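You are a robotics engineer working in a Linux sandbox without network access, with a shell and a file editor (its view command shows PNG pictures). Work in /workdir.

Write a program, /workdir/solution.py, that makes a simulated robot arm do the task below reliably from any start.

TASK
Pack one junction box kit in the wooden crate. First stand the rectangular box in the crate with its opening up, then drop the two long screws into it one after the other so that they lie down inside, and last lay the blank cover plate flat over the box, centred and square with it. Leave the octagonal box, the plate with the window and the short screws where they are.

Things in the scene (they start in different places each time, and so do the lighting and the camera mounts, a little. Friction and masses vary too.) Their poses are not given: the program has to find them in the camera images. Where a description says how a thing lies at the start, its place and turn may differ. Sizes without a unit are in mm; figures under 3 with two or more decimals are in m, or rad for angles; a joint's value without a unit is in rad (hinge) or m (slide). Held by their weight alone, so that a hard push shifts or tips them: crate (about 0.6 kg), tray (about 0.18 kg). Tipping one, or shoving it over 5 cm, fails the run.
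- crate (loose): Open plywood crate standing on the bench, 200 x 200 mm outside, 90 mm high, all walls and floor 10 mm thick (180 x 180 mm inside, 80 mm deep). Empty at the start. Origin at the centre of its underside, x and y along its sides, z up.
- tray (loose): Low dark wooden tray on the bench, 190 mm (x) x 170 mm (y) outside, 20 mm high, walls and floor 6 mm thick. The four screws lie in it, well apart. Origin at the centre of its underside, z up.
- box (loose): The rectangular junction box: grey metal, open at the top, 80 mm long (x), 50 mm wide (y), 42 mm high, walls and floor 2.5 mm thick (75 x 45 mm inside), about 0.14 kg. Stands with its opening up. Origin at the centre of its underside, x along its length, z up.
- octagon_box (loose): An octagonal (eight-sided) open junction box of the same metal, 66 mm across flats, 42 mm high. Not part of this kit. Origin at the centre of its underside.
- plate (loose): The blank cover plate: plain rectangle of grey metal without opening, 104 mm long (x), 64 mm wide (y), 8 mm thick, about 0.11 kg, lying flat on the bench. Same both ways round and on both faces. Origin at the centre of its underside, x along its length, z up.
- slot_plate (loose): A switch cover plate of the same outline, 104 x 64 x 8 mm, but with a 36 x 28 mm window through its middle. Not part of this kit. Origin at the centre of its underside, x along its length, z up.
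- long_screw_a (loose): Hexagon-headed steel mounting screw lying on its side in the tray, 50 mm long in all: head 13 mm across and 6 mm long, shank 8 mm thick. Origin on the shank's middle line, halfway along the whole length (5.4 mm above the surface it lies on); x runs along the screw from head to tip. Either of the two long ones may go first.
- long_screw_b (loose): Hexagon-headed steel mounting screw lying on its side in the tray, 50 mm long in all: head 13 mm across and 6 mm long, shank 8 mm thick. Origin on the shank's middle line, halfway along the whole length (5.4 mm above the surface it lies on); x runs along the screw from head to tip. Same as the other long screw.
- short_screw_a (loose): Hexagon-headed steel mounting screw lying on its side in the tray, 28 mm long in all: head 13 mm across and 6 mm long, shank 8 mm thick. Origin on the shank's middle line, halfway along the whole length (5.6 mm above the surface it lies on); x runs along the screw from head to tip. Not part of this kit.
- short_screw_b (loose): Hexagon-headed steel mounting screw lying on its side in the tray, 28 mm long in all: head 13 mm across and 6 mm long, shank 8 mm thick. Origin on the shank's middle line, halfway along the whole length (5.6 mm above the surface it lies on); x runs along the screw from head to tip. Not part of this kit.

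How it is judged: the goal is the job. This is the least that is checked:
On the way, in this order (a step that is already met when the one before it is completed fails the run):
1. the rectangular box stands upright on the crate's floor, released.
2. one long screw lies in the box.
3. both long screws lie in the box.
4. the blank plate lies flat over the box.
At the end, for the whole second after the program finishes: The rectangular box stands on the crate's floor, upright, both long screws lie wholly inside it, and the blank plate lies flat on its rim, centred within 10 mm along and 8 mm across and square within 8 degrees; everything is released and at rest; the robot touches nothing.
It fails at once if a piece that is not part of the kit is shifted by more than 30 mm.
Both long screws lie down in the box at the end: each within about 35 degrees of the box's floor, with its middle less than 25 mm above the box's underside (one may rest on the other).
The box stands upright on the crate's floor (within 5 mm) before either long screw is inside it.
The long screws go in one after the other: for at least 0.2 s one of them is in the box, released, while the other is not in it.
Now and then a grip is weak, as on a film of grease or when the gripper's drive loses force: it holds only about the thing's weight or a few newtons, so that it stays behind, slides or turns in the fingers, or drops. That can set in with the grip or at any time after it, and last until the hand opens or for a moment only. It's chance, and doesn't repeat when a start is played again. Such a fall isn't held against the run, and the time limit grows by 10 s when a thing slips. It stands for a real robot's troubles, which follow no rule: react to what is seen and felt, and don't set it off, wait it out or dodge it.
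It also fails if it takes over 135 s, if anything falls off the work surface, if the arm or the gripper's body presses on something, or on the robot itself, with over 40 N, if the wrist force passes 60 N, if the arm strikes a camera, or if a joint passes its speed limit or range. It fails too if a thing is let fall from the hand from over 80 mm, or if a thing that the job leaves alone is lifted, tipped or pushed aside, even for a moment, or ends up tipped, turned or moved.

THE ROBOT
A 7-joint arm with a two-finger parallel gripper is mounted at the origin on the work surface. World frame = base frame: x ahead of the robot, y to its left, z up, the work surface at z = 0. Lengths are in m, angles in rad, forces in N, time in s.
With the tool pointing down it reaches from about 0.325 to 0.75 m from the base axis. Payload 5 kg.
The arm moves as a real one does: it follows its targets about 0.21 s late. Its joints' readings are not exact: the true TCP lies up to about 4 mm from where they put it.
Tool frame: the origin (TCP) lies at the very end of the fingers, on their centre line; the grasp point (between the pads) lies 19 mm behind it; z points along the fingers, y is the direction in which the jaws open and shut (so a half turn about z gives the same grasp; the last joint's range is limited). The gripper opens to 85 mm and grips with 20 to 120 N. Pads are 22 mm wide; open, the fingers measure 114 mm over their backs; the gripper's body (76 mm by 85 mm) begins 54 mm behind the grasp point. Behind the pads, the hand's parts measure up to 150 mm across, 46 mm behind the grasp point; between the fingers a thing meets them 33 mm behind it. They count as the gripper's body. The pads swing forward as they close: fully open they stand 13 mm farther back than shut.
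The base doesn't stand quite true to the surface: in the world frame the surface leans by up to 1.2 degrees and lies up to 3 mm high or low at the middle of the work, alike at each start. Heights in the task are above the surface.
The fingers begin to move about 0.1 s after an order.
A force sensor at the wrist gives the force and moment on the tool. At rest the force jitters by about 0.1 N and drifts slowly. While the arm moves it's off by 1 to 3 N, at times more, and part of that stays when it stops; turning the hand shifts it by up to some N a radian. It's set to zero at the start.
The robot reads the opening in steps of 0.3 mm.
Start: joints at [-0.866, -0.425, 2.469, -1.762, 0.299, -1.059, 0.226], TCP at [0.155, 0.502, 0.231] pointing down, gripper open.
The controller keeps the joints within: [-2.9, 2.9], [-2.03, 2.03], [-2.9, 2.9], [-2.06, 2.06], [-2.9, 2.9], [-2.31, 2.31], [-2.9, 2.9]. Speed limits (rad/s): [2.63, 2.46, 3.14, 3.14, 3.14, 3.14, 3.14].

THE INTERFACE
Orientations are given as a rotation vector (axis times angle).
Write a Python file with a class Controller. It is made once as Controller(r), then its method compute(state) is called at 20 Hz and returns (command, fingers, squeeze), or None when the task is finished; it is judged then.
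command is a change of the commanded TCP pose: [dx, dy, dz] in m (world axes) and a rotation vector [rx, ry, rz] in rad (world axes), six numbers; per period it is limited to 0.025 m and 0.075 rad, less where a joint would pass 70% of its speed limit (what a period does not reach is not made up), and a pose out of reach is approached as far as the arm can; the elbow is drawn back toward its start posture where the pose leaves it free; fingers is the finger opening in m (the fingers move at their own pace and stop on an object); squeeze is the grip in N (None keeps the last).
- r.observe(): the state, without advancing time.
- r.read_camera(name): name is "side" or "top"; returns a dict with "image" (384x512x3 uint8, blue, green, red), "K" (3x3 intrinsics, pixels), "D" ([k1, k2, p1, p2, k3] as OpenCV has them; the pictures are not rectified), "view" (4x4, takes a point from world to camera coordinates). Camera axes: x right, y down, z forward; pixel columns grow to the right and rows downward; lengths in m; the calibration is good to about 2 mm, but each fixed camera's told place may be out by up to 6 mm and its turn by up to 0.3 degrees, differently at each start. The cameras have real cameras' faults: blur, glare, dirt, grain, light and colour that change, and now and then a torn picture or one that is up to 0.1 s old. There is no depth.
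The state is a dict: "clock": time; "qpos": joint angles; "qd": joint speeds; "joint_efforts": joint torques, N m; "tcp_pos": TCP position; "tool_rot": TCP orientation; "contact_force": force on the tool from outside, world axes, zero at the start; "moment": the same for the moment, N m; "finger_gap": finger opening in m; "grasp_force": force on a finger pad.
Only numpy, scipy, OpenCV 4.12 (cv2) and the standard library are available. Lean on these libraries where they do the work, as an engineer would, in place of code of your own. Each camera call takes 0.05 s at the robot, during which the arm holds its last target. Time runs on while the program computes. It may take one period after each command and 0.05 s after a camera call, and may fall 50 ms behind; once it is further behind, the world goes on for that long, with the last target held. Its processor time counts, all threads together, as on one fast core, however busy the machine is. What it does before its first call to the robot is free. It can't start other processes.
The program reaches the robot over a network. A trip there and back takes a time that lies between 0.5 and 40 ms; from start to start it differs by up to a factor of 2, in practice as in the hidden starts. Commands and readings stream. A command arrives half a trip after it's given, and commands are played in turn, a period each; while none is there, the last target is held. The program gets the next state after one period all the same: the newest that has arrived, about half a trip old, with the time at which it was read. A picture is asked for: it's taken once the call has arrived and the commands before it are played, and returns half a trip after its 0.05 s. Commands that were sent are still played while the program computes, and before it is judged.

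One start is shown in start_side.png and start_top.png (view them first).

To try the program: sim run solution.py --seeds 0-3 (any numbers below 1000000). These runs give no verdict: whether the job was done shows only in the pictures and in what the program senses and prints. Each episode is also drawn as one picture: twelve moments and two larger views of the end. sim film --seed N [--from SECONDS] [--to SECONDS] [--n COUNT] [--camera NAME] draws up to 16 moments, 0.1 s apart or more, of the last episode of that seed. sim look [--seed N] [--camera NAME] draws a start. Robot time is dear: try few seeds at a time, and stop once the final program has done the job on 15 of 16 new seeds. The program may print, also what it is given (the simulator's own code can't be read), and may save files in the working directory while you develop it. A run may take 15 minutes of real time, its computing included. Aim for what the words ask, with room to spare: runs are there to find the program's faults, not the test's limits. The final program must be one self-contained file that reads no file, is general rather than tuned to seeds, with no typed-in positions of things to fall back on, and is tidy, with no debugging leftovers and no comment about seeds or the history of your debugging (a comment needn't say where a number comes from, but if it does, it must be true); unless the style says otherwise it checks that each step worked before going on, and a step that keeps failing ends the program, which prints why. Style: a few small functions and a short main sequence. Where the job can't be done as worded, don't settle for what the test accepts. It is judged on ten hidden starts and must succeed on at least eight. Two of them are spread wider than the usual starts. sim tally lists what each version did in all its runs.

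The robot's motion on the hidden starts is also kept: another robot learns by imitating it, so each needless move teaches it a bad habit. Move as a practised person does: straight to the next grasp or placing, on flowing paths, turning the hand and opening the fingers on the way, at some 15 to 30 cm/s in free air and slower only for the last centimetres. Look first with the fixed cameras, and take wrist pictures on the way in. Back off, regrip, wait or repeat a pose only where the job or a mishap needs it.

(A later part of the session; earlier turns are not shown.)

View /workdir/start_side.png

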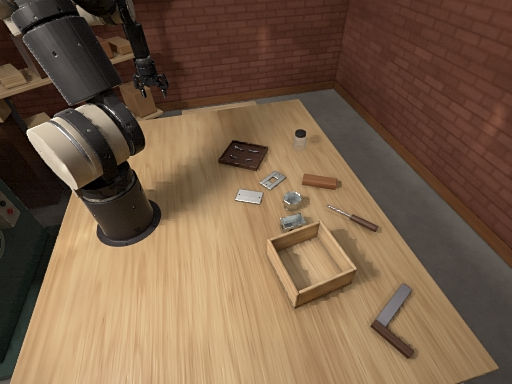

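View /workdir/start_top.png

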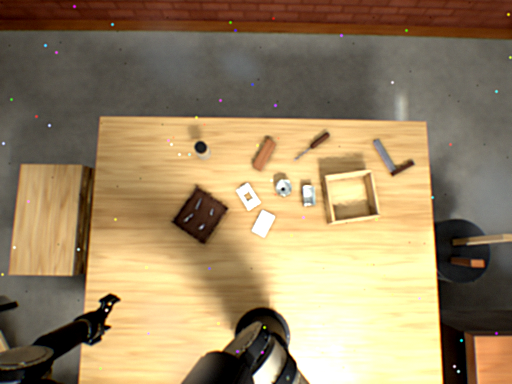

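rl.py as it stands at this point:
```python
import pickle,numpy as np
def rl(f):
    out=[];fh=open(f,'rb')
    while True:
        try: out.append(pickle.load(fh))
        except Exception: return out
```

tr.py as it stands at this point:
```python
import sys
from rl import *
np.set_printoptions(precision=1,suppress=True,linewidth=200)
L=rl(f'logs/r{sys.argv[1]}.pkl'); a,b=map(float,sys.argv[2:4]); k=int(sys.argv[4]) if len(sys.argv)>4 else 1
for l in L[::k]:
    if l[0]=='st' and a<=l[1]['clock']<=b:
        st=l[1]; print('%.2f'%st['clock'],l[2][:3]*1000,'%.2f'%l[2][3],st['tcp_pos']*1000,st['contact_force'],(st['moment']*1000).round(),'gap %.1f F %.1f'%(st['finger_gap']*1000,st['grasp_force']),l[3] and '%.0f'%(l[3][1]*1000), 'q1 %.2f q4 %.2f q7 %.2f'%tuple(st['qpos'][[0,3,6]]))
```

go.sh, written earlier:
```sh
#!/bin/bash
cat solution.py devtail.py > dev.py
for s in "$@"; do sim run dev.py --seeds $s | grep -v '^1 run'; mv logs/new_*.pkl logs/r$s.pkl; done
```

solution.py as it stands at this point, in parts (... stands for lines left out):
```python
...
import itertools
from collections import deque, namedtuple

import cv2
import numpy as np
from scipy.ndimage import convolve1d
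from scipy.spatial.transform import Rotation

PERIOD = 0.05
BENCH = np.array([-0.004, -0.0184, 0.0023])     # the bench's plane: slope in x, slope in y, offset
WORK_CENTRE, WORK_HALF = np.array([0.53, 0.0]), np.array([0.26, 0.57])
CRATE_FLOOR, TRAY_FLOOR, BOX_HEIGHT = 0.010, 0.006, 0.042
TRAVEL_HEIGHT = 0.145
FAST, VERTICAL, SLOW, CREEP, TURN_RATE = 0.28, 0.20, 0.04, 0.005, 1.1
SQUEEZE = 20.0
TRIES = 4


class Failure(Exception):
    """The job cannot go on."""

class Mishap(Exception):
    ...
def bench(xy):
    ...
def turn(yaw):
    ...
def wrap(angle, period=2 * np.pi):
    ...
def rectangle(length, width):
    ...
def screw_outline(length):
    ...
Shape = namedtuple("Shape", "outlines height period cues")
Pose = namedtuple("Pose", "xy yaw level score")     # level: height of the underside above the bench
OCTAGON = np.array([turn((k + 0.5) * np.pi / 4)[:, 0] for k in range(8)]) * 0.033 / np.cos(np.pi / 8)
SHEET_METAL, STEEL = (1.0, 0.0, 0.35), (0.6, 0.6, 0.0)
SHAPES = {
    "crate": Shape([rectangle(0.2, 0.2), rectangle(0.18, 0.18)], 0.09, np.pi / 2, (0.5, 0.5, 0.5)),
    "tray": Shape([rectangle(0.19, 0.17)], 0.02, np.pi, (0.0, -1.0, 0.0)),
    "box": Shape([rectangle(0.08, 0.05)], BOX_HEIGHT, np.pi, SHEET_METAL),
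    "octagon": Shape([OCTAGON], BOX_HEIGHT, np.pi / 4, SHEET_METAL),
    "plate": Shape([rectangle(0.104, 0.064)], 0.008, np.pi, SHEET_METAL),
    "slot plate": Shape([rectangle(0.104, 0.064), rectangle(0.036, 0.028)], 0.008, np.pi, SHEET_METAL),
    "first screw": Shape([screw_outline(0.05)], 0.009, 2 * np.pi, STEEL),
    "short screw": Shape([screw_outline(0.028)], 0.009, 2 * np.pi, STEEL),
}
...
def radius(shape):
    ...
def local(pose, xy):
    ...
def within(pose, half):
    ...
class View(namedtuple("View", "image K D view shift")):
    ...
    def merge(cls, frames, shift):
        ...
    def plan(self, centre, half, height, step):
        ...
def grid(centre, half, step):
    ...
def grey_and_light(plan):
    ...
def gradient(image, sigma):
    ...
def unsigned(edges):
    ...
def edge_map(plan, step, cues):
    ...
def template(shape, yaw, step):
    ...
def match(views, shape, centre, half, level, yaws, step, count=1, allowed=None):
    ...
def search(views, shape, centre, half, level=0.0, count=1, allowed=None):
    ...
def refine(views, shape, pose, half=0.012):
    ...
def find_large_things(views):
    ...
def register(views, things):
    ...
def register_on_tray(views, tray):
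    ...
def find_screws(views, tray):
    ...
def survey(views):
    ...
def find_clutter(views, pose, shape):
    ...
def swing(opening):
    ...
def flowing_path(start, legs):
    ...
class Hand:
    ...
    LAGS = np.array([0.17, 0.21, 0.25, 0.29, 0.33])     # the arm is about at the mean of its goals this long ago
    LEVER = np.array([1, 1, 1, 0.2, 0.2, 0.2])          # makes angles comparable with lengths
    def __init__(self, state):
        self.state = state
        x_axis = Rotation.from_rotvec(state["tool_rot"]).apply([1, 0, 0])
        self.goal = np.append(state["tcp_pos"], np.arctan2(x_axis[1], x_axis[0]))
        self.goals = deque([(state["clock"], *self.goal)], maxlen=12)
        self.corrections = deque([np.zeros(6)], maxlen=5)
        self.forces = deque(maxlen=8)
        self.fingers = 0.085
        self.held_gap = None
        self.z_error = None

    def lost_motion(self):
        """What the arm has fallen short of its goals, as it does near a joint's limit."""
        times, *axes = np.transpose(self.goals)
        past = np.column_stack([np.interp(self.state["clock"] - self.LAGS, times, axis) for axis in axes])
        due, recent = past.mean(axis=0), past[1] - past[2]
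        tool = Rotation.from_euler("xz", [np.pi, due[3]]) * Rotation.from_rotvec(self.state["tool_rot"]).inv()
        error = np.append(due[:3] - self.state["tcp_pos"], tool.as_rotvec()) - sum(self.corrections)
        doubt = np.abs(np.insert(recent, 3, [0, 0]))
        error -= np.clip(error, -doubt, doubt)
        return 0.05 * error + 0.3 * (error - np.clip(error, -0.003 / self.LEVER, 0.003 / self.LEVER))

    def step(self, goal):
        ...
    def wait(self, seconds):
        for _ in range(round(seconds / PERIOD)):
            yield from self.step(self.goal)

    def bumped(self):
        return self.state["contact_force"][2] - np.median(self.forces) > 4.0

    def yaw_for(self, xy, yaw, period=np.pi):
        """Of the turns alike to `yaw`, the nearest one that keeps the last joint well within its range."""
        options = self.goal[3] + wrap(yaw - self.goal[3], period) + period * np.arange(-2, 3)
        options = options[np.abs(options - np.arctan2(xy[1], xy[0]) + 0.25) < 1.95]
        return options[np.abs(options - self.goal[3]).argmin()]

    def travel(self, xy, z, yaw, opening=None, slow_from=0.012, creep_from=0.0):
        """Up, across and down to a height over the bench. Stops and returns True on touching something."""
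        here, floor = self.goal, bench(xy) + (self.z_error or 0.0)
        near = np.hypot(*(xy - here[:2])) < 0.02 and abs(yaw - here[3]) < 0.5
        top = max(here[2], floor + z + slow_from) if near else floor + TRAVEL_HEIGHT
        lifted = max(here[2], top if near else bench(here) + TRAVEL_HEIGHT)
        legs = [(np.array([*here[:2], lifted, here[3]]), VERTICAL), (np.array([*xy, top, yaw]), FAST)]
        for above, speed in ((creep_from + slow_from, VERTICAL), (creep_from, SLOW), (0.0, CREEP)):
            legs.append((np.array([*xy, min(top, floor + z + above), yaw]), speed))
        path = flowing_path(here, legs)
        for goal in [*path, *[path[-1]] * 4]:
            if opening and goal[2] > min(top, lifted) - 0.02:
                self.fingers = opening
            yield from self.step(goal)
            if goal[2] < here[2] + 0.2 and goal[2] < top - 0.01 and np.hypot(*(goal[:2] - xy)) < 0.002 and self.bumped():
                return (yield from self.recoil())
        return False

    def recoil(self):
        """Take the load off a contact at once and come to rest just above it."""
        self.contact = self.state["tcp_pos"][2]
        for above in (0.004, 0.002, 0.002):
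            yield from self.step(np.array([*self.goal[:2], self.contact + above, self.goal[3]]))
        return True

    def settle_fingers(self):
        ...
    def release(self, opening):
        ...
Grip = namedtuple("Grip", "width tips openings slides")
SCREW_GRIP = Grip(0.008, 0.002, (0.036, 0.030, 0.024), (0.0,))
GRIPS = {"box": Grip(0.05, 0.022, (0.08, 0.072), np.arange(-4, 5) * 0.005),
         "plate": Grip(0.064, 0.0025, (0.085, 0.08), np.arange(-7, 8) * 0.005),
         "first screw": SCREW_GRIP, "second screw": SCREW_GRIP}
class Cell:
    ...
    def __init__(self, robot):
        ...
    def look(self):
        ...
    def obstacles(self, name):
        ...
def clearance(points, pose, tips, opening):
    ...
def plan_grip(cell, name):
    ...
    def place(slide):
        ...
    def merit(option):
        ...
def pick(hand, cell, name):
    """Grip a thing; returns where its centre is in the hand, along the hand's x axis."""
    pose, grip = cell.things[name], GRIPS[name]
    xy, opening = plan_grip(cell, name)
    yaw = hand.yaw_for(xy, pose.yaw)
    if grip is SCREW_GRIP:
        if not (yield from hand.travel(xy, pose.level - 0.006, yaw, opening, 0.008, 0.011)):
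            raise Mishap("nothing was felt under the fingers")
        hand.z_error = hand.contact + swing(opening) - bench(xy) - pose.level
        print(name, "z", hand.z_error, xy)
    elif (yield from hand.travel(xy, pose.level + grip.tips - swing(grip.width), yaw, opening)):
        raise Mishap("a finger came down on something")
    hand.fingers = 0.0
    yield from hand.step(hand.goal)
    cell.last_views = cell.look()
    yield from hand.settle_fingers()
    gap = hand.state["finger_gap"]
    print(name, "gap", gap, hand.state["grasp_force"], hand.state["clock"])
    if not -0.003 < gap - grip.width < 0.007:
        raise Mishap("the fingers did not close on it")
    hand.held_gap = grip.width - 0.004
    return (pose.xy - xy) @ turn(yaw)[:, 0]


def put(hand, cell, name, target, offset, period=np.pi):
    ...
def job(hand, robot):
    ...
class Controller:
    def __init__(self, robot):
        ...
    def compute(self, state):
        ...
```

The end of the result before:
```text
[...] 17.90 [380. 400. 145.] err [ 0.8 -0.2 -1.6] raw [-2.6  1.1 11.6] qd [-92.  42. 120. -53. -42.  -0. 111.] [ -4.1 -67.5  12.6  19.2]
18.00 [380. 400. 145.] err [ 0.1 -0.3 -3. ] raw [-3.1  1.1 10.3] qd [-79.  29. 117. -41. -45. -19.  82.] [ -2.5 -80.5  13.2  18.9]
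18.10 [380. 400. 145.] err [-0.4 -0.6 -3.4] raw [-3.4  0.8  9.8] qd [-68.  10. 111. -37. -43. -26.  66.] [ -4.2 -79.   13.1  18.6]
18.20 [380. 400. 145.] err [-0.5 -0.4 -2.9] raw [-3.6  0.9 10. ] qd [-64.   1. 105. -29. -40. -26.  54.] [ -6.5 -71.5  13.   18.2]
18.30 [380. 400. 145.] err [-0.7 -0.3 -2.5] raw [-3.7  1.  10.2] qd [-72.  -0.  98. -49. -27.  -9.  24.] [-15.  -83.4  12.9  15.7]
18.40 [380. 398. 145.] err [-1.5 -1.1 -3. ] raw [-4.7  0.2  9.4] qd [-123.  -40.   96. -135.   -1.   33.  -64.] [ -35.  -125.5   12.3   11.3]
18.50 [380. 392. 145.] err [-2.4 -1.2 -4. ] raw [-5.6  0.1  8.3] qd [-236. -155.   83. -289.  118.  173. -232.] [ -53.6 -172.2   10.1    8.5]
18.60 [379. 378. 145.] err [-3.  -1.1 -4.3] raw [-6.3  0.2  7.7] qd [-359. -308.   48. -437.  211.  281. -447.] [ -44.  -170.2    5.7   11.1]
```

```bash
cd /workdir; python3 - <<'E'
s=open('solution.py').read()
s=s.replace('''        error -= np.clip(error, -doubt, doubt)
        return 0.05 * error + 0.3 * (error - np.clip(error, -0.003 / self.LEVER, 0.003 / self.LEVER))
''','''        calm = np.ptp(axes[:3], axis=1).max() < 0.008
        doubt += (0.0003 if calm else 0.004) / self.LEVER
        return 0.25 * (error - np.clip(error, -doubt, doubt))
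''').replace("maxlen=12)","maxlen=14)")
s=s.replace("SQUEEZE = 20.0",'''# In its start posture the arm leans backward, and the first joint's limit keeps it from the right side of
# the bench. Turning the hand while it swings in along this arc brings the shoulder over to lean forward.
ENTRY_ARC = np.array([[0.18, 0.42, 0.33, 0.35], [0.32, 0.15, 0.33, 0.25]])
SQUEEZE = 20.0''')
s=s.replace("np.arctan2(xy[1], xy[0]) + 0.25) < 1.95","np.arctan2(xy[1], xy[0]) - 0.2) < 2.0")
a=s.index("    def travel("); b=s.index("    def recoil")
s=s[:a]+'''    def travel(self, xy, z, yaw, opening=None, creep=0.0):
        """Up, across and down to a height over the bench, creeping for the last `creep`.

        Stops and returns True on touching something on the way down.
        """
        here, floor = self.goal, bench(xy) + (self.z_error or 0.0)
        hover, top = floor + z + creep + 0.012, floor + TRAVEL_HEIGHT
        if self.state["qpos"][1] < 0 and here[2] > 0.2:
            legs = [(pose, FAST) for pose in ENTRY_ARC]
        elif np.hypot(*(xy - here[:2])) < 0.02 and abs(yaw - here[3]) < 0.5:
            legs, top = [], max(here[2], hover)
        else:
            legs = [(np.array([*here[:2], max(here[2], bench(here) + TRAVEL_HEIGHT), here[3]]), VERTICAL)]
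        for height, speed in ((top, FAST), (hover, VERTICAL), (floor + z + creep, SLOW), (floor + z, CREEP)):
            legs.append((np.array([*xy, height, yaw]), speed))
        path, patience = flowing_path(here, legs), 20
        for goal in [*path, *[path[-1]] * 3]:
            if opening and goal[2] > top - 0.02:
                self.fingers = opening
            lowering = goal[2] <= self.goal[2] and np.hypot(*(goal[:2] - xy)) < 0.002
            while lowering and goal[2] < hover and patience and np.hypot(*(self.state["tcp_pos"][:2] - xy)) > 0.004:
                patience -= 1
                yield from self.step(self.goal)
            yield from self.step(goal)
            if lowering and self.bumped():
                return (yield from self.recoil())
        for _ in range(16):
            if abs(self.state["tcp_pos"][2] - self.goal[2]) < 0.0012:
                break
            yield from self.step(self.goal)
            if self.bumped():
                return (yield from self.recoil())
        return False

'''+s[b:]
s=s.replace("def yaw_for(self, xy, yaw, period=np.pi):","def yaw_for(self, xy, yaw, period=np.pi):")
s=s.replace("        options = self.goal[3] + wrap(yaw - self.goal[3], period)","        now = ENTRY_ARC[-1, 3] if self.state['qpos'][1] < 0 else self.goal[3]\n        options = now + wrap(yaw - now, period)").replace("np.abs(options - self.goal[3]).argmin()","np.abs(options - now).argmin()")
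s=s.replace("pose.level - 0.006, yaw, opening, 0.008, 0.011","pose.level - 0.007, yaw, opening, 0.013")
s=s.replace("        hand.z_error = hand.contact + swing(opening) - bench(xy) - pose.level\n        print(name, \"z\", hand.z_error, xy)","        hand.z_error = hand.contact + swing(opening) - bench(xy) - pose.level\n        print(name, \"z %.4f\" % hand.z_error, xy, hand.state['qpos'].round(2))")
open('solution.py','w').write(s)
E
./go.sh 0 1
```

```text
seed 0: ran (46.85 s, 1.21 s of it while the program computed)
  peaks (forces smoothed over 0.04 s; joint_speed as a share of its limit): {'wrist_N': 24.35, 'joint_speed': 0.38}
  printed:
    box gap 0.049539 21.16017758846283 6.75
    box put False 10.35
    first screw z -0.0023 [ 0.593 -0.368] [-1.05  1.09  1.1  -1.34 -0.97 -1.28 -0.55]
    first screw gap 0.00674 22.659372123889625 18.0
    first screw put False 23.15
    second screw z -0.0021 [ 0.564 -0.31 ] [-1.07  0.99  1.08 -1.61 -0.95 -1.14 -0.26]
    second screw gap 0.0074140000000000005 19.45038135163486 30.05
    second screw put False 34.95
    plate gap 0.063356 20.0457626581192 39.75
    plate put False 43.6
seed 0 drawn, picture: /workdir/pics/film_39_0.png
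seed 1: ran (44.89 s, 1.16 s of it while the program computed)
  peaks (forces smoothed over 0.04 s; joint_speed as a share of its limit): {'wrist_N': 26.63, 'joint_speed': 0.4}
  printed:
    box gap 0.049876000000000004 20.952460169792175 7.1
    box put False 10.2
    first screw z -0.0015 [0.456 0.404] [ 0.11  0.96  1.08 -1.77 -0.98 -1.06  1.18]
    first screw gap 0.00674 22.490935921669006 17.675
    first screw put False 22.725
    second screw z -0.0016 [0.534 0.403] [ 0.1   1.06  1.09 -1.5  -0.99 -1.2   1.29]
    second screw gap 0.00674 22.543732523918152 29.8
    second screw put False 34.85
    plate gap 0.063019 22.10335671901703 38.6667
    plate put False 41.6167
seed 1 drawn, picture: /workdir/pics/film_40_1.png
```

View /workdir/pics/film_39_0.png

```bash
cd /workdir; cat > looks.py <<'E'
import sys
from rl import *
from solution import *
cv2.setNumThreads(1)
def looks(s):
    L=rl(f'logs/r{s}.pkl'); out=[];buf=[];last=None
    for l in L:
        if l[0]=='cam':
            buf.append(l[2])
            if len(buf)==6: out.append((last,[View.merge(buf[i::2],np.zeros(2)) for i in (0,1)])); buf=[]
        else: last=l
    return out
if __name__=='__main__':
  rows=[]
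  for s in sys.argv[1:]:
    K=looks(s); V,T=survey(K[0][1]); c=T['crate']
    for i in (0,1):
        row=[]
        for last,vs in K[1:9]:
            im=vs[i]._replace(shift=V[i].shift).plan(c.xy,.11,.052,.001); row.append(np.clip(im*min(3,200/np.percentile(im,90)),0,255).astype(np.uint8))
        rows.append(np.hstack(row+[row[0]*0]*(8-len(row))))
  cv2.imwrite('v/a.png',np.vstack(rows))
E
python3 looks.py 0 1; python3 tr.py 0 15 18.3 2;  python3 tr.py 0 38 40.2 2; sim tally | tail -2
```

View /workdir/v/a.png

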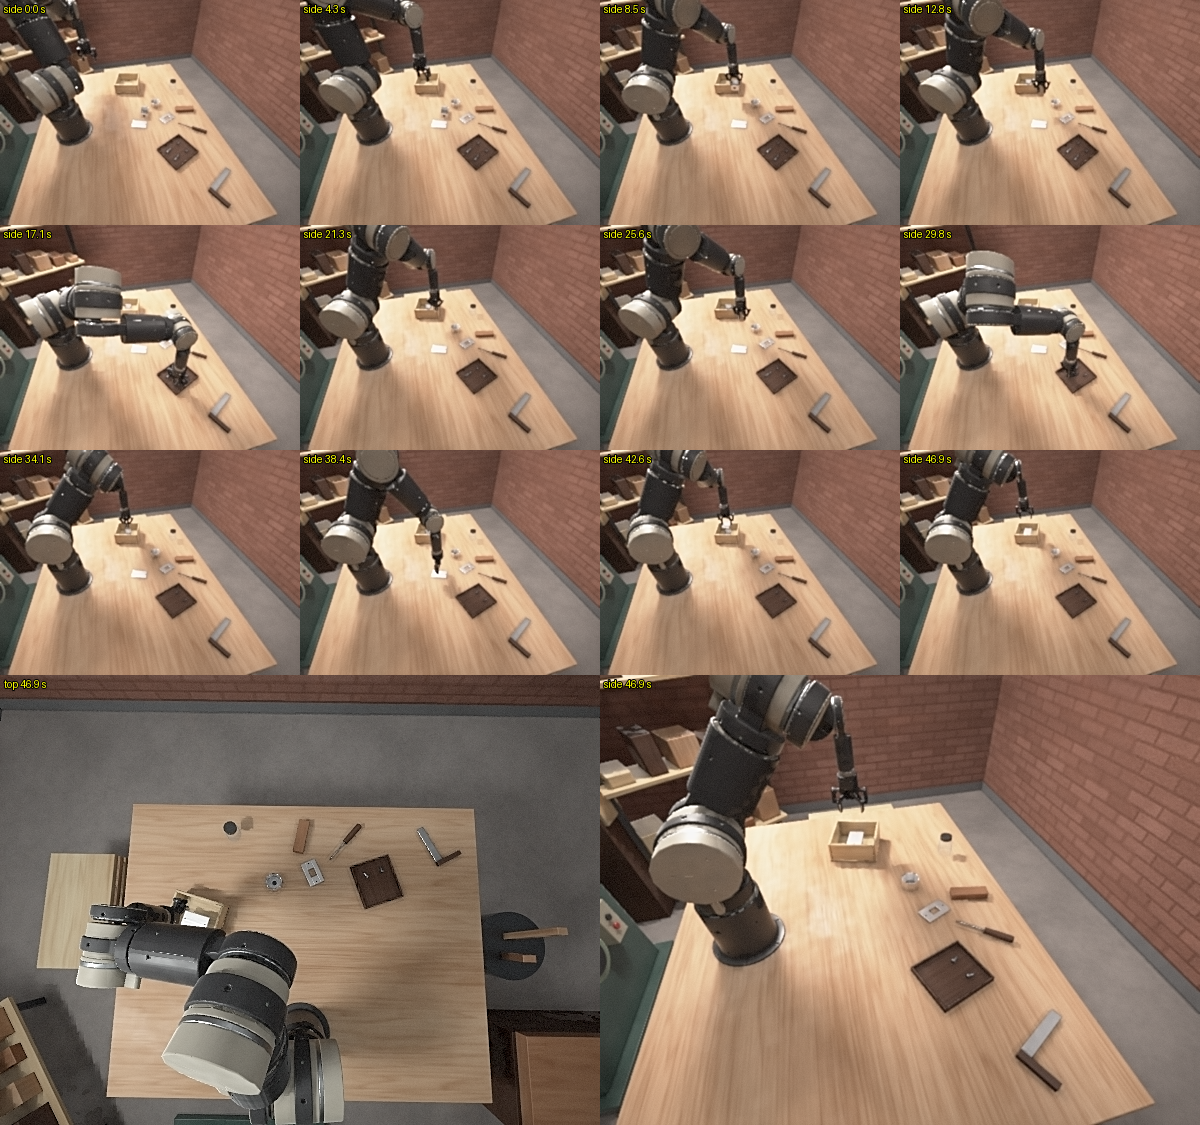

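```text
15.00 [ 593.  -368.    29.8] 0.63 [ 592.2 -369.6   67.8] [ 0.6 -1.2 -0.5] [-30. -32.  -3.] gap 36.1 F 0.0 36 q1 -1.07 q4 -1.32 q7 -0.57
15.10 [ 593.  -368.    23.9] 0.63 [ 592.2 -368.5   50. ] [0.8 0.4 0.4] [ -9. -34.  -4.] gap 36.1 F 0.0 36 q1 -1.06 q4 -1.33 q7 -0.57
15.20 [ 593.  -368.    20.7] 0.63 [ 592.2 -367.3   36. ] [ 1.2 -0.8 -0.6] [ -9. -32.  -6.] gap 36.1 F 0.0 36 q1 -1.06 q4 -1.34 q7 -0.56
15.30 [ 593.  -368.    18.8] 0.63 [ 592.4 -367.    27.5] [ 0.9 -0.6 -0.6] [-13. -47.  -9.] gap 36.1 F 0.0 36 q1 -1.06 q4 -1.34 q7 -0.56
15.40 [ 593.  -368.    17.8] 0.63 [ 592.9 -367.6   23.6] [ 1.  -0.7  0. ] [-15. -28.  -4.] gap 36.1 F 0.0 36 q1 -1.06 q4 -1.34 q7 -0.55
15.50 [ 593.  -368.    17.3] 0.63 [ 593.3 -368.4   21.9] [ 1.1 -0.8  0.2] [-15. -32. -11.] gap 36.1 F 0.0 36 q1 -1.06 q4 -1.34 q7 -0.55
15.60 [ 593.  -368.    16.8] 0.63 [ 593.4 -368.8   20.5] [ 1.3 -1.   0.2] [-13. -31.  -2.] gap 36.1 F 0.0 36 q1 -1.06 q4 -1.34 q7 -0.55
15.70 [ 593.  -368.    16.3] 0.63 [ 593.2 -368.6   19. ] [ 1.3 -0.4  0.2] [ -6. -45.  -6.] gap 36.1 F 0.0 36 q1 -1.06 q4 -1.34 q7 -0.55
15.80 [ 593.  -368.    15.8] 0.63 [ 593.  -368.3   17.6] [ 1.2 -0.3 -0.1] [ -9. -32. -14.] gap 36.1 F 0.0 36 q1 -1.06 q4 -1.34 q7 -0.55
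15.90 [ 593.  -368.    15.3] 0.63 [ 592.9 -368.1   16.6] [ 1.1 -0.4 -0.1] [ -6. -33.  -1.] gap 36.1 F 0.0 36 q1 -1.06 q4 -1.34 q7 -0.55
16.00 [ 593.  -368.    14.8] 0.63 [ 592.9 -368.    15.9] [ 1.1 -0.4  0.2] [-11. -35. -10.] gap 36.1 F 0.0 36 q1 -1.06 q4 -1.34 q7 -0.55
16.10 [ 593.  -368.    14.3] 0.63 [ 592.9 -368.1   15.5] [ 1.3 -0.3  0.2] [-10. -30. -11.] gap 36.1 F 0.0 36 q1 -1.05 q4 -1.34 q7 -0.55
16.20 [ 593.  -368.    13.8] 0.63 [ 592.9 -368.    14.9] [ 1.1 -0.6 -0.1] [-11. -35.  -8.] gap 36.1 F 0.0 36 q1 -1.05 q4 -1.34 q7 -0.55
16.30 [ 593.  -368.    13.3] 0.63 [ 592.9 -368.    14.4] [ 1.1 -0.7 -0. ] [ -3. -28.  -1.] gap 36.1 F 0.0 36 q1 -1.05 q4 -1.34 q7 -0.55
16.40 [ 593.  -368.    12.8] 0.63 [ 592.9 -368.    13.8] [ 0.6 -0.7  0.1] [ -6. -32.  -9.] gap 36.1 F 0.0 36 q1 -1.05 q4 -1.34 q7 -0.55
16.50 [ 593.  -368.    12.3] 0.63 [ 592.8 -367.9   13.2] [ 1.2 -0.4 -0. ] [-18. -36. -13.] gap 36.1 F 0.0 36 q1 -1.05 q4 -1.34 q7 -0.55
16.60 [ 593.  -368.    11.8] 0.63 [ 592.8 -367.9   12.7] [ 1.1 -0.6  0.2] [-14. -26. -13.] gap 36.1 F 0.0 36 q1 -1.05 q4 -1.34 q7 -0.55
16.70 [ 593.  -368.    11.3] 0.63 [ 592.9 -367.9   12.2] [ 0.9 -0.4 -0. ] [-12. -30. -10.] gap 36.1 F 0.0 36 q1 -1.05 q4 -1.34 q7 -0.55
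16.80 [ 593.  -368.    10.8] 0.63 [ 592.9 -367.9   11.8] [ 1.2 -0.4  0.1] [-16. -33.  -8.] gap 36.1 F 0.0 36 q1 -1.05 q4 -1.34 q7 -0.55
16.90 [ 593.  -368.    10.3] 0.63 [ 592.8 -367.9   11.2] [ 1.4 -0.4  0.1] [-18. -37.  -5.] gap 36.1 F 0.0 36 q1 -1.05 q4 -1.34 q7 -0.55
17.00 [ 593.  -368.     9.8] 0.63 [ 592.8 -368.    10.7] [ 1.1 -0.7  0.1] [-20. -43.  -8.] gap 36.1 F 0.0 36 q1 -1.05 q4 -1.34 q7 -0.55
17.10 [ 593.  -368.     9.3] 0.63 [ 592.8 -367.9   10.2] [ 1.3 -0.4  0.3] [ -6. -34. -14.] gap 36.1 F 0.0 36 q1 -1.05 q4 -1.34 q7 -0.55
17.20 [ 593.  -368.     8.8] 0.63 [ 592.9 -367.9    9.7] [ 1.2 -0.8  0.1] [-18. -41. -11.] gap 36.1 F 0.0 36 q1 -1.05 q4 -1.34 q7 -0.55
17.30 [ 593.  -368.    13.3] 0.63 [ 592.9 -368.     9.3] [0.1 0.1 8.4] [-49.  41. -16.] gap 36.1 F 4.2 36 q1 -1.05 q4 -1.34 q7 -0.55
17.40 [ 593.  -368.    11.3] 0.63 [ 592.9 -368.     9.2] [-2.8  0.3 15.8] [-129.  526.  -63.] gap 36.1 F 7.9 36 q1 -1.05 q4 -1.34 q7 -0.55
17.50 [ 593.  -368.    11.3] 0.63 [ 593.  -368.1    9.5] [ 0.9 -0.9 -0.1] [-33. -39.  -2.] gap 36.1 F 0.0 0 q1 -1.05 q4 -1.34 q7 -0.55
17.95 [ 593.  -368.    11.3] 0.63 [ 592.8 -368.    10.7] [ 1.7 -0.8  1.6] [-116. -179.    1.] gap 6.7 F 22.6 0 q1 -1.05 q4 -1.34 q7 -0.55
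18.05 [ 593.  -368.    11.9] 0.63 [ 592.7 -367.9   10.7] [ 1.8 -1.1  2.3] [-151. -180.   -0.] gap 6.7 F 22.7 0 q1 -1.05 q4 -1.34 q7 -0.55
18.15 [ 593.  -368.    15.9] 0.63 [ 592.6 -367.8   10.7] [ 1.3 -1.4  1.7] [-198.  -82.   -5.] gap 6.7 F 22.6 0 q1 -1.05 q4 -1.34 q7 -0.55
18.25 [ 593.  -368.    25.9] 0.63 [ 592.5 -367.3   11. ] [ 0.6 -0.8 -0.6] [-19. -28.  -8.] gap 6.7 F 22.3 0 q1 -1.05 q4 -1.34 q7 -0.55
38.00 [434.3 -51.2  74.2] -0.36 [437.2 -45.1 123.2] [ 2.1 -2.3  0.4] [-118.  -47.  -30.] gap 84.9 F 0.0 85 q1 -0.29 q4 -2.03 q7 0.57
38.10 [434.3 -51.2  54.2] -0.36 [436.6 -49.7 105.6] [ 2.  -3.2  1.8] [-118.  -44.  -27.] gap 84.9 F 0.0 85 q1 -0.27 q4 -2.04 q7 0.58
38.20 [434.3 -51.2  35.1] -0.36 [436.1 -50.5  86.1] [ 1.6 -2.7  1.4] [-93. -49. -29.] gap 84.9 F 0.0 85 q1 -0.24 q4 -2.04 q7 0.58
38.30 [434.3 -51.2  19.1] -0.36 [435.8 -50.1  66. ] [ 1.8 -1.9  0.1] [-73. -53. -36.] gap 84.9 F 0.0 85 q1 -0.20 q4 -2.04 q7 0.59
38.40 [434.3 -51.2   8.1] -0.36 [435.3 -49.8  46.5] [ 1.4 -3.3  0.5] [-82. -56. -32.] gap 84.9 F 0.0 85 q1 -0.18 q4 -2.04 q7 0.59
38.50 [434.3 -51.2   1.7] -0.36 [434.3 -49.7  28.6] [ 1.2 -2.7  0.1] [-80. -41. -26.] gap 84.9 F 0.0 85 q1 -0.16 q4 -2.05 q7 0.59
38.60 [434.3 -51.2  -1.6] -0.36 [433.2 -49.7  14.3] [ 1.  -2.4 -1.2] [-85. -48. -23.] gap 84.9 F 0.0 85 q1 -0.14 q4 -2.05 q7 0.60
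38.70 [434.3 -51.2  -3.4] -0.36 [432.7 -50.    5. ] [ 2.2 -2.5 -0.7] [-78. -49. -22.] gap 84.9 F 0.0 85 q1 -0.14 q4 -2.05 q7 0.60
38.80 [434.3 -51.2  -4. ] -0.36 [433.5 -50.6   0.6] [ 1.9 -2.4 -0.1] [-79. -50. -25.] gap 84.9 F 0.0 85 q1 -0.13 q4 -2.05 q7 0.61
38.90 [434.3 -51.2  -4.1] -0.36 [434.9 -51.3  -0.8] [ 1.6 -2.7  0.3] [-80. -61. -19.] gap 84.9 F 0.0 85 q1 -0.13 q4 -2.05 q7 0.61
39.00 [434.3 -51.2  -4.1] -0.36 [435.7 -51.5  -1.5] [ 1.5 -2.3  0.2] [-77. -54. -29.] gap 84.9 F 0.0 85 q1 -0.13 q4 -2.05 q7 0.61
39.10 [434.3 -51.2  -4.1] -0.36 [435.5 -51.4  -2.4] [ 1.4 -1.9  0.3] [-62. -44. -25.] gap 84.9 F 0.0 85 q1 -0.13 q4 -2.05 q7 0.61
39.20 [434.3 -51.2  -4.1] -0.36 [434.9 -51.3  -3.4] [ 1.2 -2.1 -0.2] [-65. -52. -27.] gap 84.9 F 0.0 0 q1 -0.13 q4 -2.05 q7 0.61
39.65 [434.3 -51.2  -4.1] -0.36 [434.3 -51.2  -4.4] [ 0.4 -0.  21.7] [251. 163. -46.] gap 63.4 F 20.0 0 q1 -0.13 q4 -2.05 q7 0.61
39.75 [434.3 -51.2  -4. ] -0.36 [434.2 -51.2  -4.4] [ 0.6 -0.  21.6] [263. 157. -55.] gap 63.4 F 20.0 0 q1 -0.13 q4 -2.05 q7 0.61
39.85 [434.3 -51.2  -2.1] -0.36 [434.3 -51.2  -4.4] [ 0.5 -0.2 21.8] [257. 151. -55.] gap 63.4 F 20.0 0 q1 -0.13 q4 -2.05 q7 0.61
39.95 [434.3 -51.2   4.7] -0.36 [434.3 -51.2  -4.3] [-0.6  0.1 14.9] [298. 373. -53.] gap 63.4 F 19.4 0 q1 -0.13 q4 -2.05 q7 0.61
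40.05 [434.3 -51.2  17.9] -0.36 [433.8 -51.4  -3.6] [ 1.5 -2.  -1.7] [-93. -63. -33.] gap 63.4 F 22.5 0 q1 -0.13 q4 -2.05 q7 0.61
40.15 [434.3 -51.2  36. ] -0.36 [432.1 -50.9   0.1] [ 1.2 -2.4 -2.4] [-82. -33. -28.] gap 63.4 F 22.5 0 q1 -0.13 q4 -2.05 q7 0.61
version 10, dev.py: 2 runs, on seeds 0-1; peak wrist force 27 N, highest fall 11 mm, largest shift of a thing to be left alone 12 mm
The program as it stands hasn't run.
```

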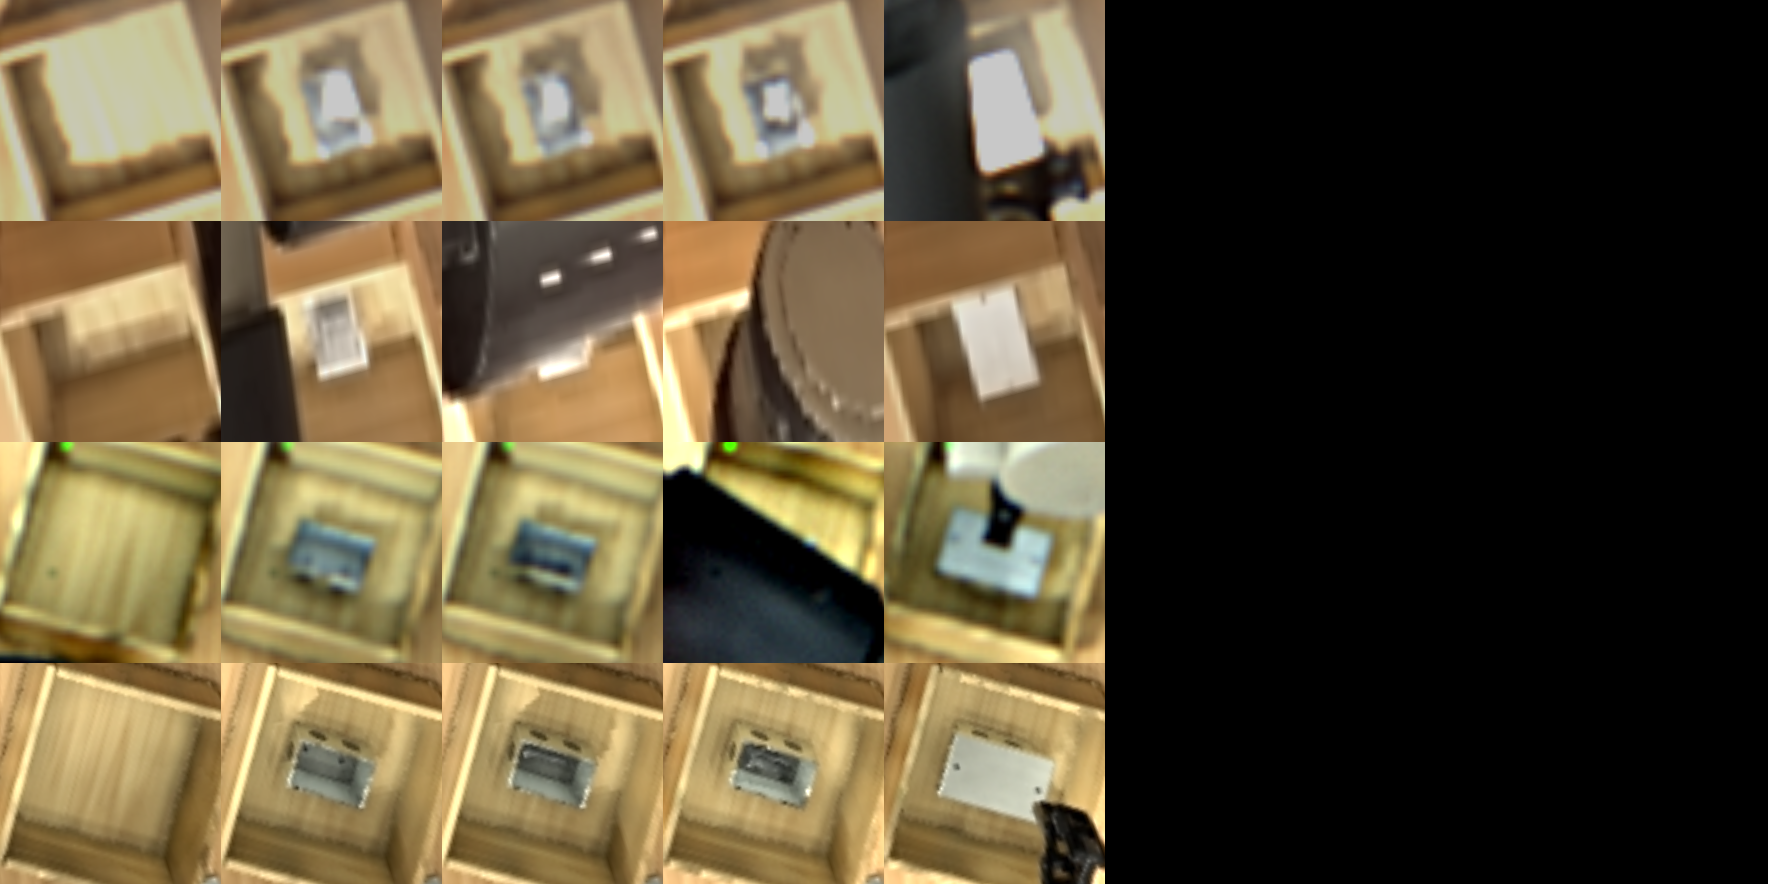

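```bash
cd /workdir; sim tally | tail -6; cat > diff.py <<'E'
from looks import *
rows=[]
for s in sys.argv[1:]:
    K=looks(s); row=[]
    for i in (0,1):
        a,b=[k[1][i].plan(WORK_CENTRE+[.07,0],WORK_HALF+[.07,0],.01,.0015).mean(2) for k in (K[0],K[-1])]
        n=lambda a:np.clip(a/cv2.GaussianBlur(a,(0,0),40)*128,0,255).astype(np.uint8)
        row.append(np.dstack([n(a),n(a),n(b)]))
    rows.append(np.hstack(row))
cv2.imwrite('v/a.png',np.hstack(rows))
E
python3 diff.py 0 1
```

View /workdir/v/a.png

```text
version 6, probe2.py: 1 runs, on seeds 0; peak wrist force 34 N, highest fall 0 mm, largest shift of a thing to be left alone 1 mm
version 7, dev.py: 1 runs, on seeds 0; peak wrist force 42 N, highest fall 0 mm, largest shift of a thing to be left alone 0 mm
version 8, dev.py: 1 runs, on seeds 0; peak wrist force 2 N, highest fall 0 mm, largest shift of a thing to be left alone 0 mm
version 9, dev.py: 1 runs, on seeds 0; peak wrist force 1 N, highest fall 0 mm, largest shift of a thing to be left alone 0 mm
version 10, dev.py: 2 runs, on seeds 0-1; peak wrist force 27 N, highest fall 11 mm, largest shift of a thing to be left alone 12 mm
The program as it stands hasn't run.
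```

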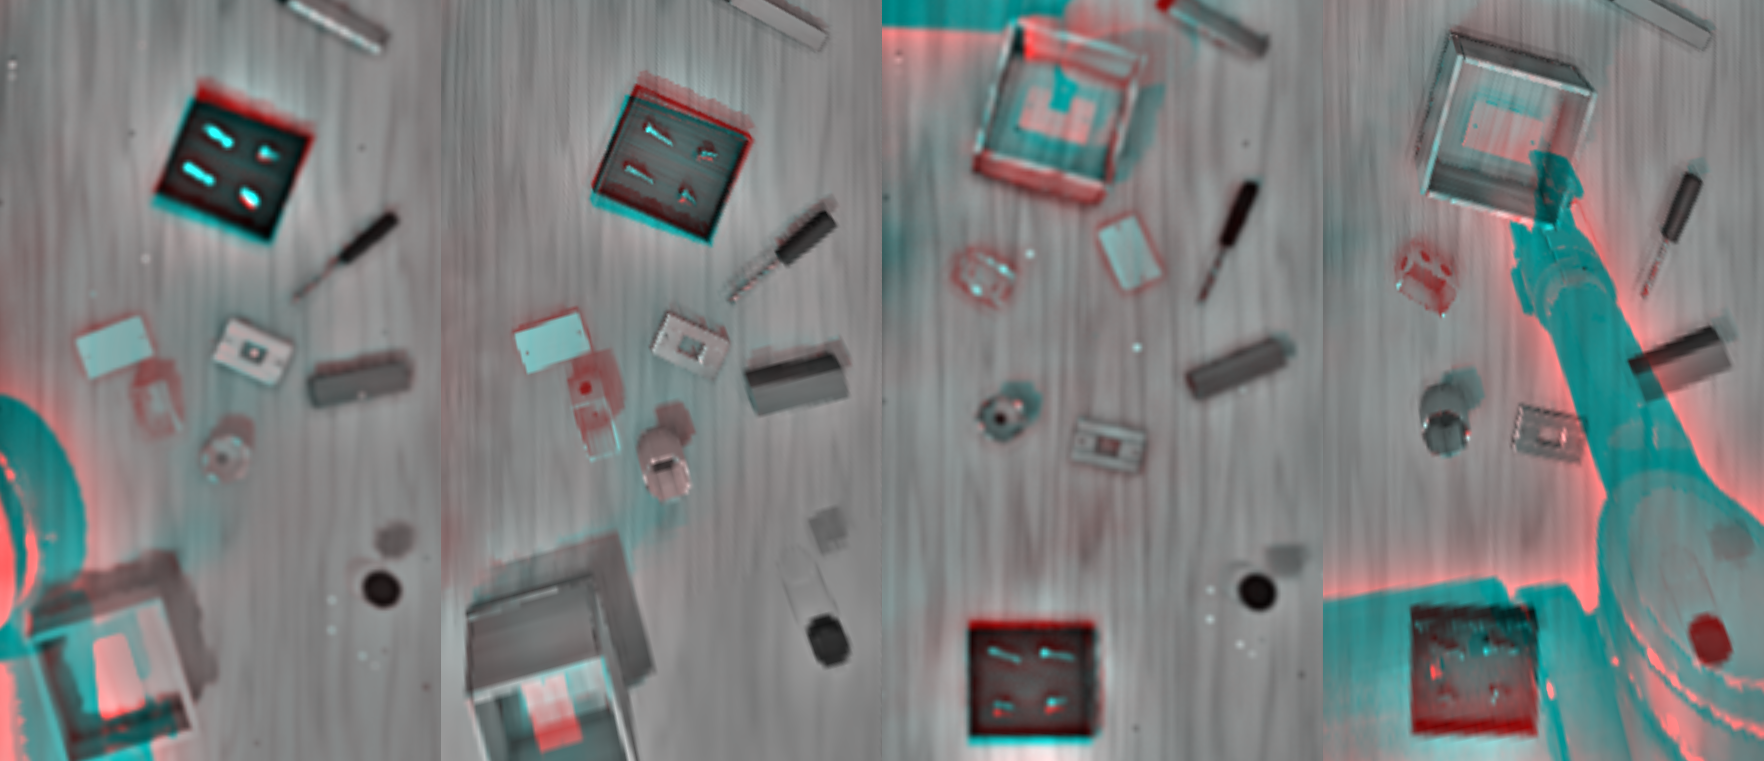

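```bash
cd /workdir; python3 - <<'E'
s=open('solution.py').read()
s=s.replace("for above in (0.004, 0.002, 0.002):","for above in (0.005, 0.005, 0.0032, 0.0032):")
s=s.replace("BENCH = np.array([-0.004, -0.0184, 0.0023])","BENCH = np.array([-0.004, -0.0180, 0.0003])")
s=s.replace("pose.level - 0.007, yaw, opening, 0.013","pose.level - 0.007, yaw, opening, 0.011")
open('solution.py','w').write(s)
E
./go.sh 2 3 4 5; sim tally | tail -2
cat > errs.py <<'E'
from looks import *
np.set_printoptions(precision=1,suppress=True,linewidth=200)
for s in sys.argv[1:]:
    K=looks(s); V,T=survey(K[0][1]); c=T['crate']
    L=[l for l in rl(f'logs/r{s}.pkl') if l[0]=='st']
    rel=[L[i] for i in range(1,len(L)) if L[i][3] and L[i-1][3] and L[i][3][1]>0 and L[i-1][3][1]==0]
    yaw=rel[0][2][3]; exp=Pose(c.xy,yaw,.01,0)
    print(s,'shift',V[1].shift*2000,'box yaw %.2f -> %.2f, plate yaw %.2f'%(K[1][0][2][3],yaw,K[4][0][2][3] if len(K)>4 else 0))
    for k,(last,vs) in enumerate(K[2:]):
        vs=[v._replace(shift=w.shift) for v,w in zip(vs,V)]; end=k==len(K)-3
        n='plate' if end else 'box'
        out=[]
        for v,w in zip(vs,V):
            p=refine([v],SHAPES[n],exp._replace(level=.052 if end else .01),.016)
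            out.append('%s %5.1f sc %.2f crate %.2f'%(local(exp,p.xy)*1000,np.degrees(p.yaw-yaw),p.score,refine([v],SHAPES['crate'],c,.006).score/refine([w],SHAPES['crate'],c,.006).score))
        print('   ',n,' | '.join(out))
    tr=[[refine([v._replace(shift=w.shift)],SHAPES['tray'],T['tray'],.02) for v,w in zip(k[1],V)] for k in (K[0],K[-1])]
    print('    tray',[((b.xy-a.xy)*1000,round(b.score,2)) for a,b in zip(*tr)])
E
python3 errs.py 0 1 2 3 4 5
```

```text
seed 2: stopped at 26.41 s: the force at the wrist passed 60 N (26.41 s, 1.16 s of it while the program computed)
  peaks (forces smoothed over 0.04 s; joint_speed as a share of its limit): {'wrist_N': 66.83, 'joint_speed': 0.38}
  printed:
    box gap 0.049539 21.810072362422943 6.925
    box put False 10.975
    first screw z 0.0001 [ 0.494 -0.257] [-1.    0.79  0.87 -1.91 -0.81 -0.85 -0.36]
    first screw gap 0.009099 19.32396068237722 17.2417
    first screw put False 21.8917
seed 2 drawn, picture: /workdir/pics/film_41_2.png
seed 3: ran (42.95 s, 1.14 s of it while the program computed)
  peaks (forces smoothed over 0.04 s; joint_speed as a share of its limit): {'wrist_N': 25.51, 'joint_speed': 0.38}
  printed:
    box gap 0.049876000000000004 20.480343103408813 6.9
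    box put False 10.2
    first screw z 0.0001 [0.516 0.371] [ 0.01  1.02  1.13 -1.67 -1.01 -1.15  0.15]
    first screw gap 0.00674 22.73677557706833 16.6333
    first screw put False 21.2833
    second screw z 0.0004 [0.537 0.436] [ 0.17  1.11  1.1  -1.38 -0.99 -1.25  1.53]
    second screw gap 0.00674 22.220913469791412 27.8167
    second screw put False 32.7167
    plate gap 0.063356 22.677762508392334 36.6
    plate put False 39.65
seed 3 drawn, picture: /workdir/pics/film_42_3.png
seed 4: ran (41.39 s, 1.16 s of it while the program computed)
  peaks (forces smoothed over 0.04 s; joint_speed as a share of its limit): {'wrist_N': 22.11, 'joint_speed': 0.66}
  printed:
    box gap 0.050213 18.531103802088182 7.1
    box put False 10.7
    first screw z 0.0002 [ 0.603 -0.281] [-0.99  1.03  1.1  -1.52 -0.97 -1.2   1.14]
    first screw gap 0.00674 22.472848892211914 16.525
    first screw put False 20.575
    second screw z 0.0001 [ 0.553 -0.317] [-1.1   0.98  1.08 -1.64 -0.94 -1.13  1.95]
    second screw gap 0.00674 22.157869935035706 26.4917
    second screw put False 30.5917
    plate gap 0.063356 19.620000422000885 34.9667
    plate put False 38.1167
seed 4 drawn, picture: /workdir/pics/film_43_4.png
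seed 5: ran (42.46 s, 0.98 s of it while the program computed)
  peaks (forces smoothed over 0.04 s; joint_speed as a share of its limit): {'wrist_N': 33.91, 'joint_speed': 0.45}
  printed:
    box gap 0.049539 20.244843363761902 7.4
    box put False 10.4
    first screw z 0.0003 [0.476 0.302] [ 0.07  0.82  0.84 -1.88 -0.82 -0.84  1.53]
    first screw gap 0.00674 22.151954770088196 16.4333
    first screw put False 20.7833
    second screw z 0.0004 [0.395 0.298] [ 0.4   0.7   0.47 -1.99 -0.56 -0.58  1.63]
    second screw gap 0.00674 22.51829981803894 26.775
    second screw put False 31.225
    plate gap 0.063356 21.34950578212738 35.7167
    plate put False 39.1667
seed 5 drawn, picture: /workdir/pics/film_44_5.png
version 11, dev.py: 4 runs, on seeds 2-5; peak wrist force 67 N, highest fall 15 mm, largest shift of a thing to be left alone 34 mm
The program as it stands hasn't run.
0 shift [-5. -3.] box yaw 1.27 -> 1.28, plate yaw -0.36
    box [ 2.7 -5.5]  -2.4 sc 1.64 crate 1.01 | [ 5.3 -3.6]   2.4 sc 1.46 crate 0.63
    box [ 2.8 -2.3]  -2.4 sc 1.47 crate 1.01 | [ 5.4 -0.5]   0.0 sc 0.72 crate 0.50
    box [ 6.5 -4.3]  -2.4 sc 1.50 crate 1.00 | [-10.8 -19.9]   4.9 sc 0.58 crate 0.29
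    plate [ 4.2 -7.1]   0.0 sc 1.17 crate 0.37 | [-1.  -0.3]   0.0 sc 1.95 crate 0.89
    tray [(array([-8., 14.]), 1.21), (array([-6., 10.]), 1.46)]
1 shift [  2. -11.] box yaw 0.52 -> 0.28, plate yaw 1.11
    box [-0.   7.3]   4.9 sc 1.42 crate 1.01 | [ 1.  -0.3]   2.4 sc 1.56 crate 1.13
    box [0.5 9.2]   2.4 sc 1.32 crate 1.01 | [-0.7  1.2]   0.0 sc 1.56 crate 1.14
    box [16.2  5.8]   9.7 sc 0.82 crate 0.36 | [ 0.7 -1.2]   2.4 sc 1.50 crate 0.91
    plate [1.2 8. ]   1.9 sc 1.43 crate 0.58 | [0.5 1.9]   0.0 sc 2.02 crate 0.81
    tray [(array([-2., 10.]), 1.4), (array([ 8., -6.]), 0.35)]
2 shift [5. 5.] box yaw 0.70 -> 1.34, plate yaw 0.00
    plate [ -8.9 -14.5]   0.0 sc 0.71 crate 1.00 | [-0.8 16.3]  -7.5 sc 0.14 crate 0.18
    tray [(array([ 2., -4.]), 0.41), (array([ 0., -2.]), 1.2)]
3 shift [3. 4.] box yaw -0.48 -> 0.04, plate yaw 0.13
    box [-2.9  2.1]   0.0 sc 1.38 crate 1.02 | [-4.1 -1.8]   0.0 sc 1.84 crate 1.06
    box [-2.9  2.1]   0.0 sc 1.31 crate 1.03 | [-4.1 -1.8]   0.0 sc 1.75 crate 1.06
    box [-10.6 -12.5]   9.7 sc 0.54 crate 0.50 | [-4.  -0.8]   0.0 sc 1.68 crate 0.87
    plate [ 5.6 13.8]   1.9 sc 0.64 crate 0.52 | [ 1. -1.]   1.9 sc 2.22 crate 0.97
    tray [(array([0., 0.]), 1.24), (array([-4., -4.]), 0.64)]
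4 shift [-2. -6.] box yaw -0.95 -> -0.25, plate yaw 0.65
    box [-1.4 -2.4]   2.4 sc 1.67 crate 1.10 | [-9.2 12.1]   0.0 sc 0.44 crate 0.25
    box [-1.4 -2.4]   2.4 sc 1.62 crate 1.11 | [ -5.8 -18. ]   9.7 sc 0.26 crate 0.17
    box [ 1.2 -0.7]   4.9 sc 1.66 crate 0.83 | [10.4 11.9]   0.0 sc 1.24 crate 0.33
    plate [1.  4.4]   1.9 sc 0.61 crate 0.38 | [ 0.3 -5.1]  -1.9 sc 1.13 crate 0.63
    tray [(array([2., 0.]), 1.23), (array([0., 0.]), 1.31)]
5 shift [-1.  2.] box yaw 1.05 -> 1.44, plate yaw -1.28
    box [ 0.1 -1. ]  -2.4 sc 1.59 crate 0.93 | [ 1.4 -2.8]   0.0 sc 1.95 crate 0.88
    box [-1.3  1.9]   0.0 sc 1.49 crate 1.01 | [ 1.4 -2.8]   0.0 sc 1.97 crate 0.95
    box [ 7.3 -2.1]  -4.9 sc 1.40 crate 0.67 | [ 1.4 -2.8]   0.0 sc 1.78 crate 0.91
    plate [11.1 -7.6]   7.5 sc 0.60 crate 0.33 | [-1.7 -2.2]   0.0 sc 1.99 crate 0.91
    tray [(array([0., 0.]), 1.21), (array([0., 0.]), 0.66)]
```

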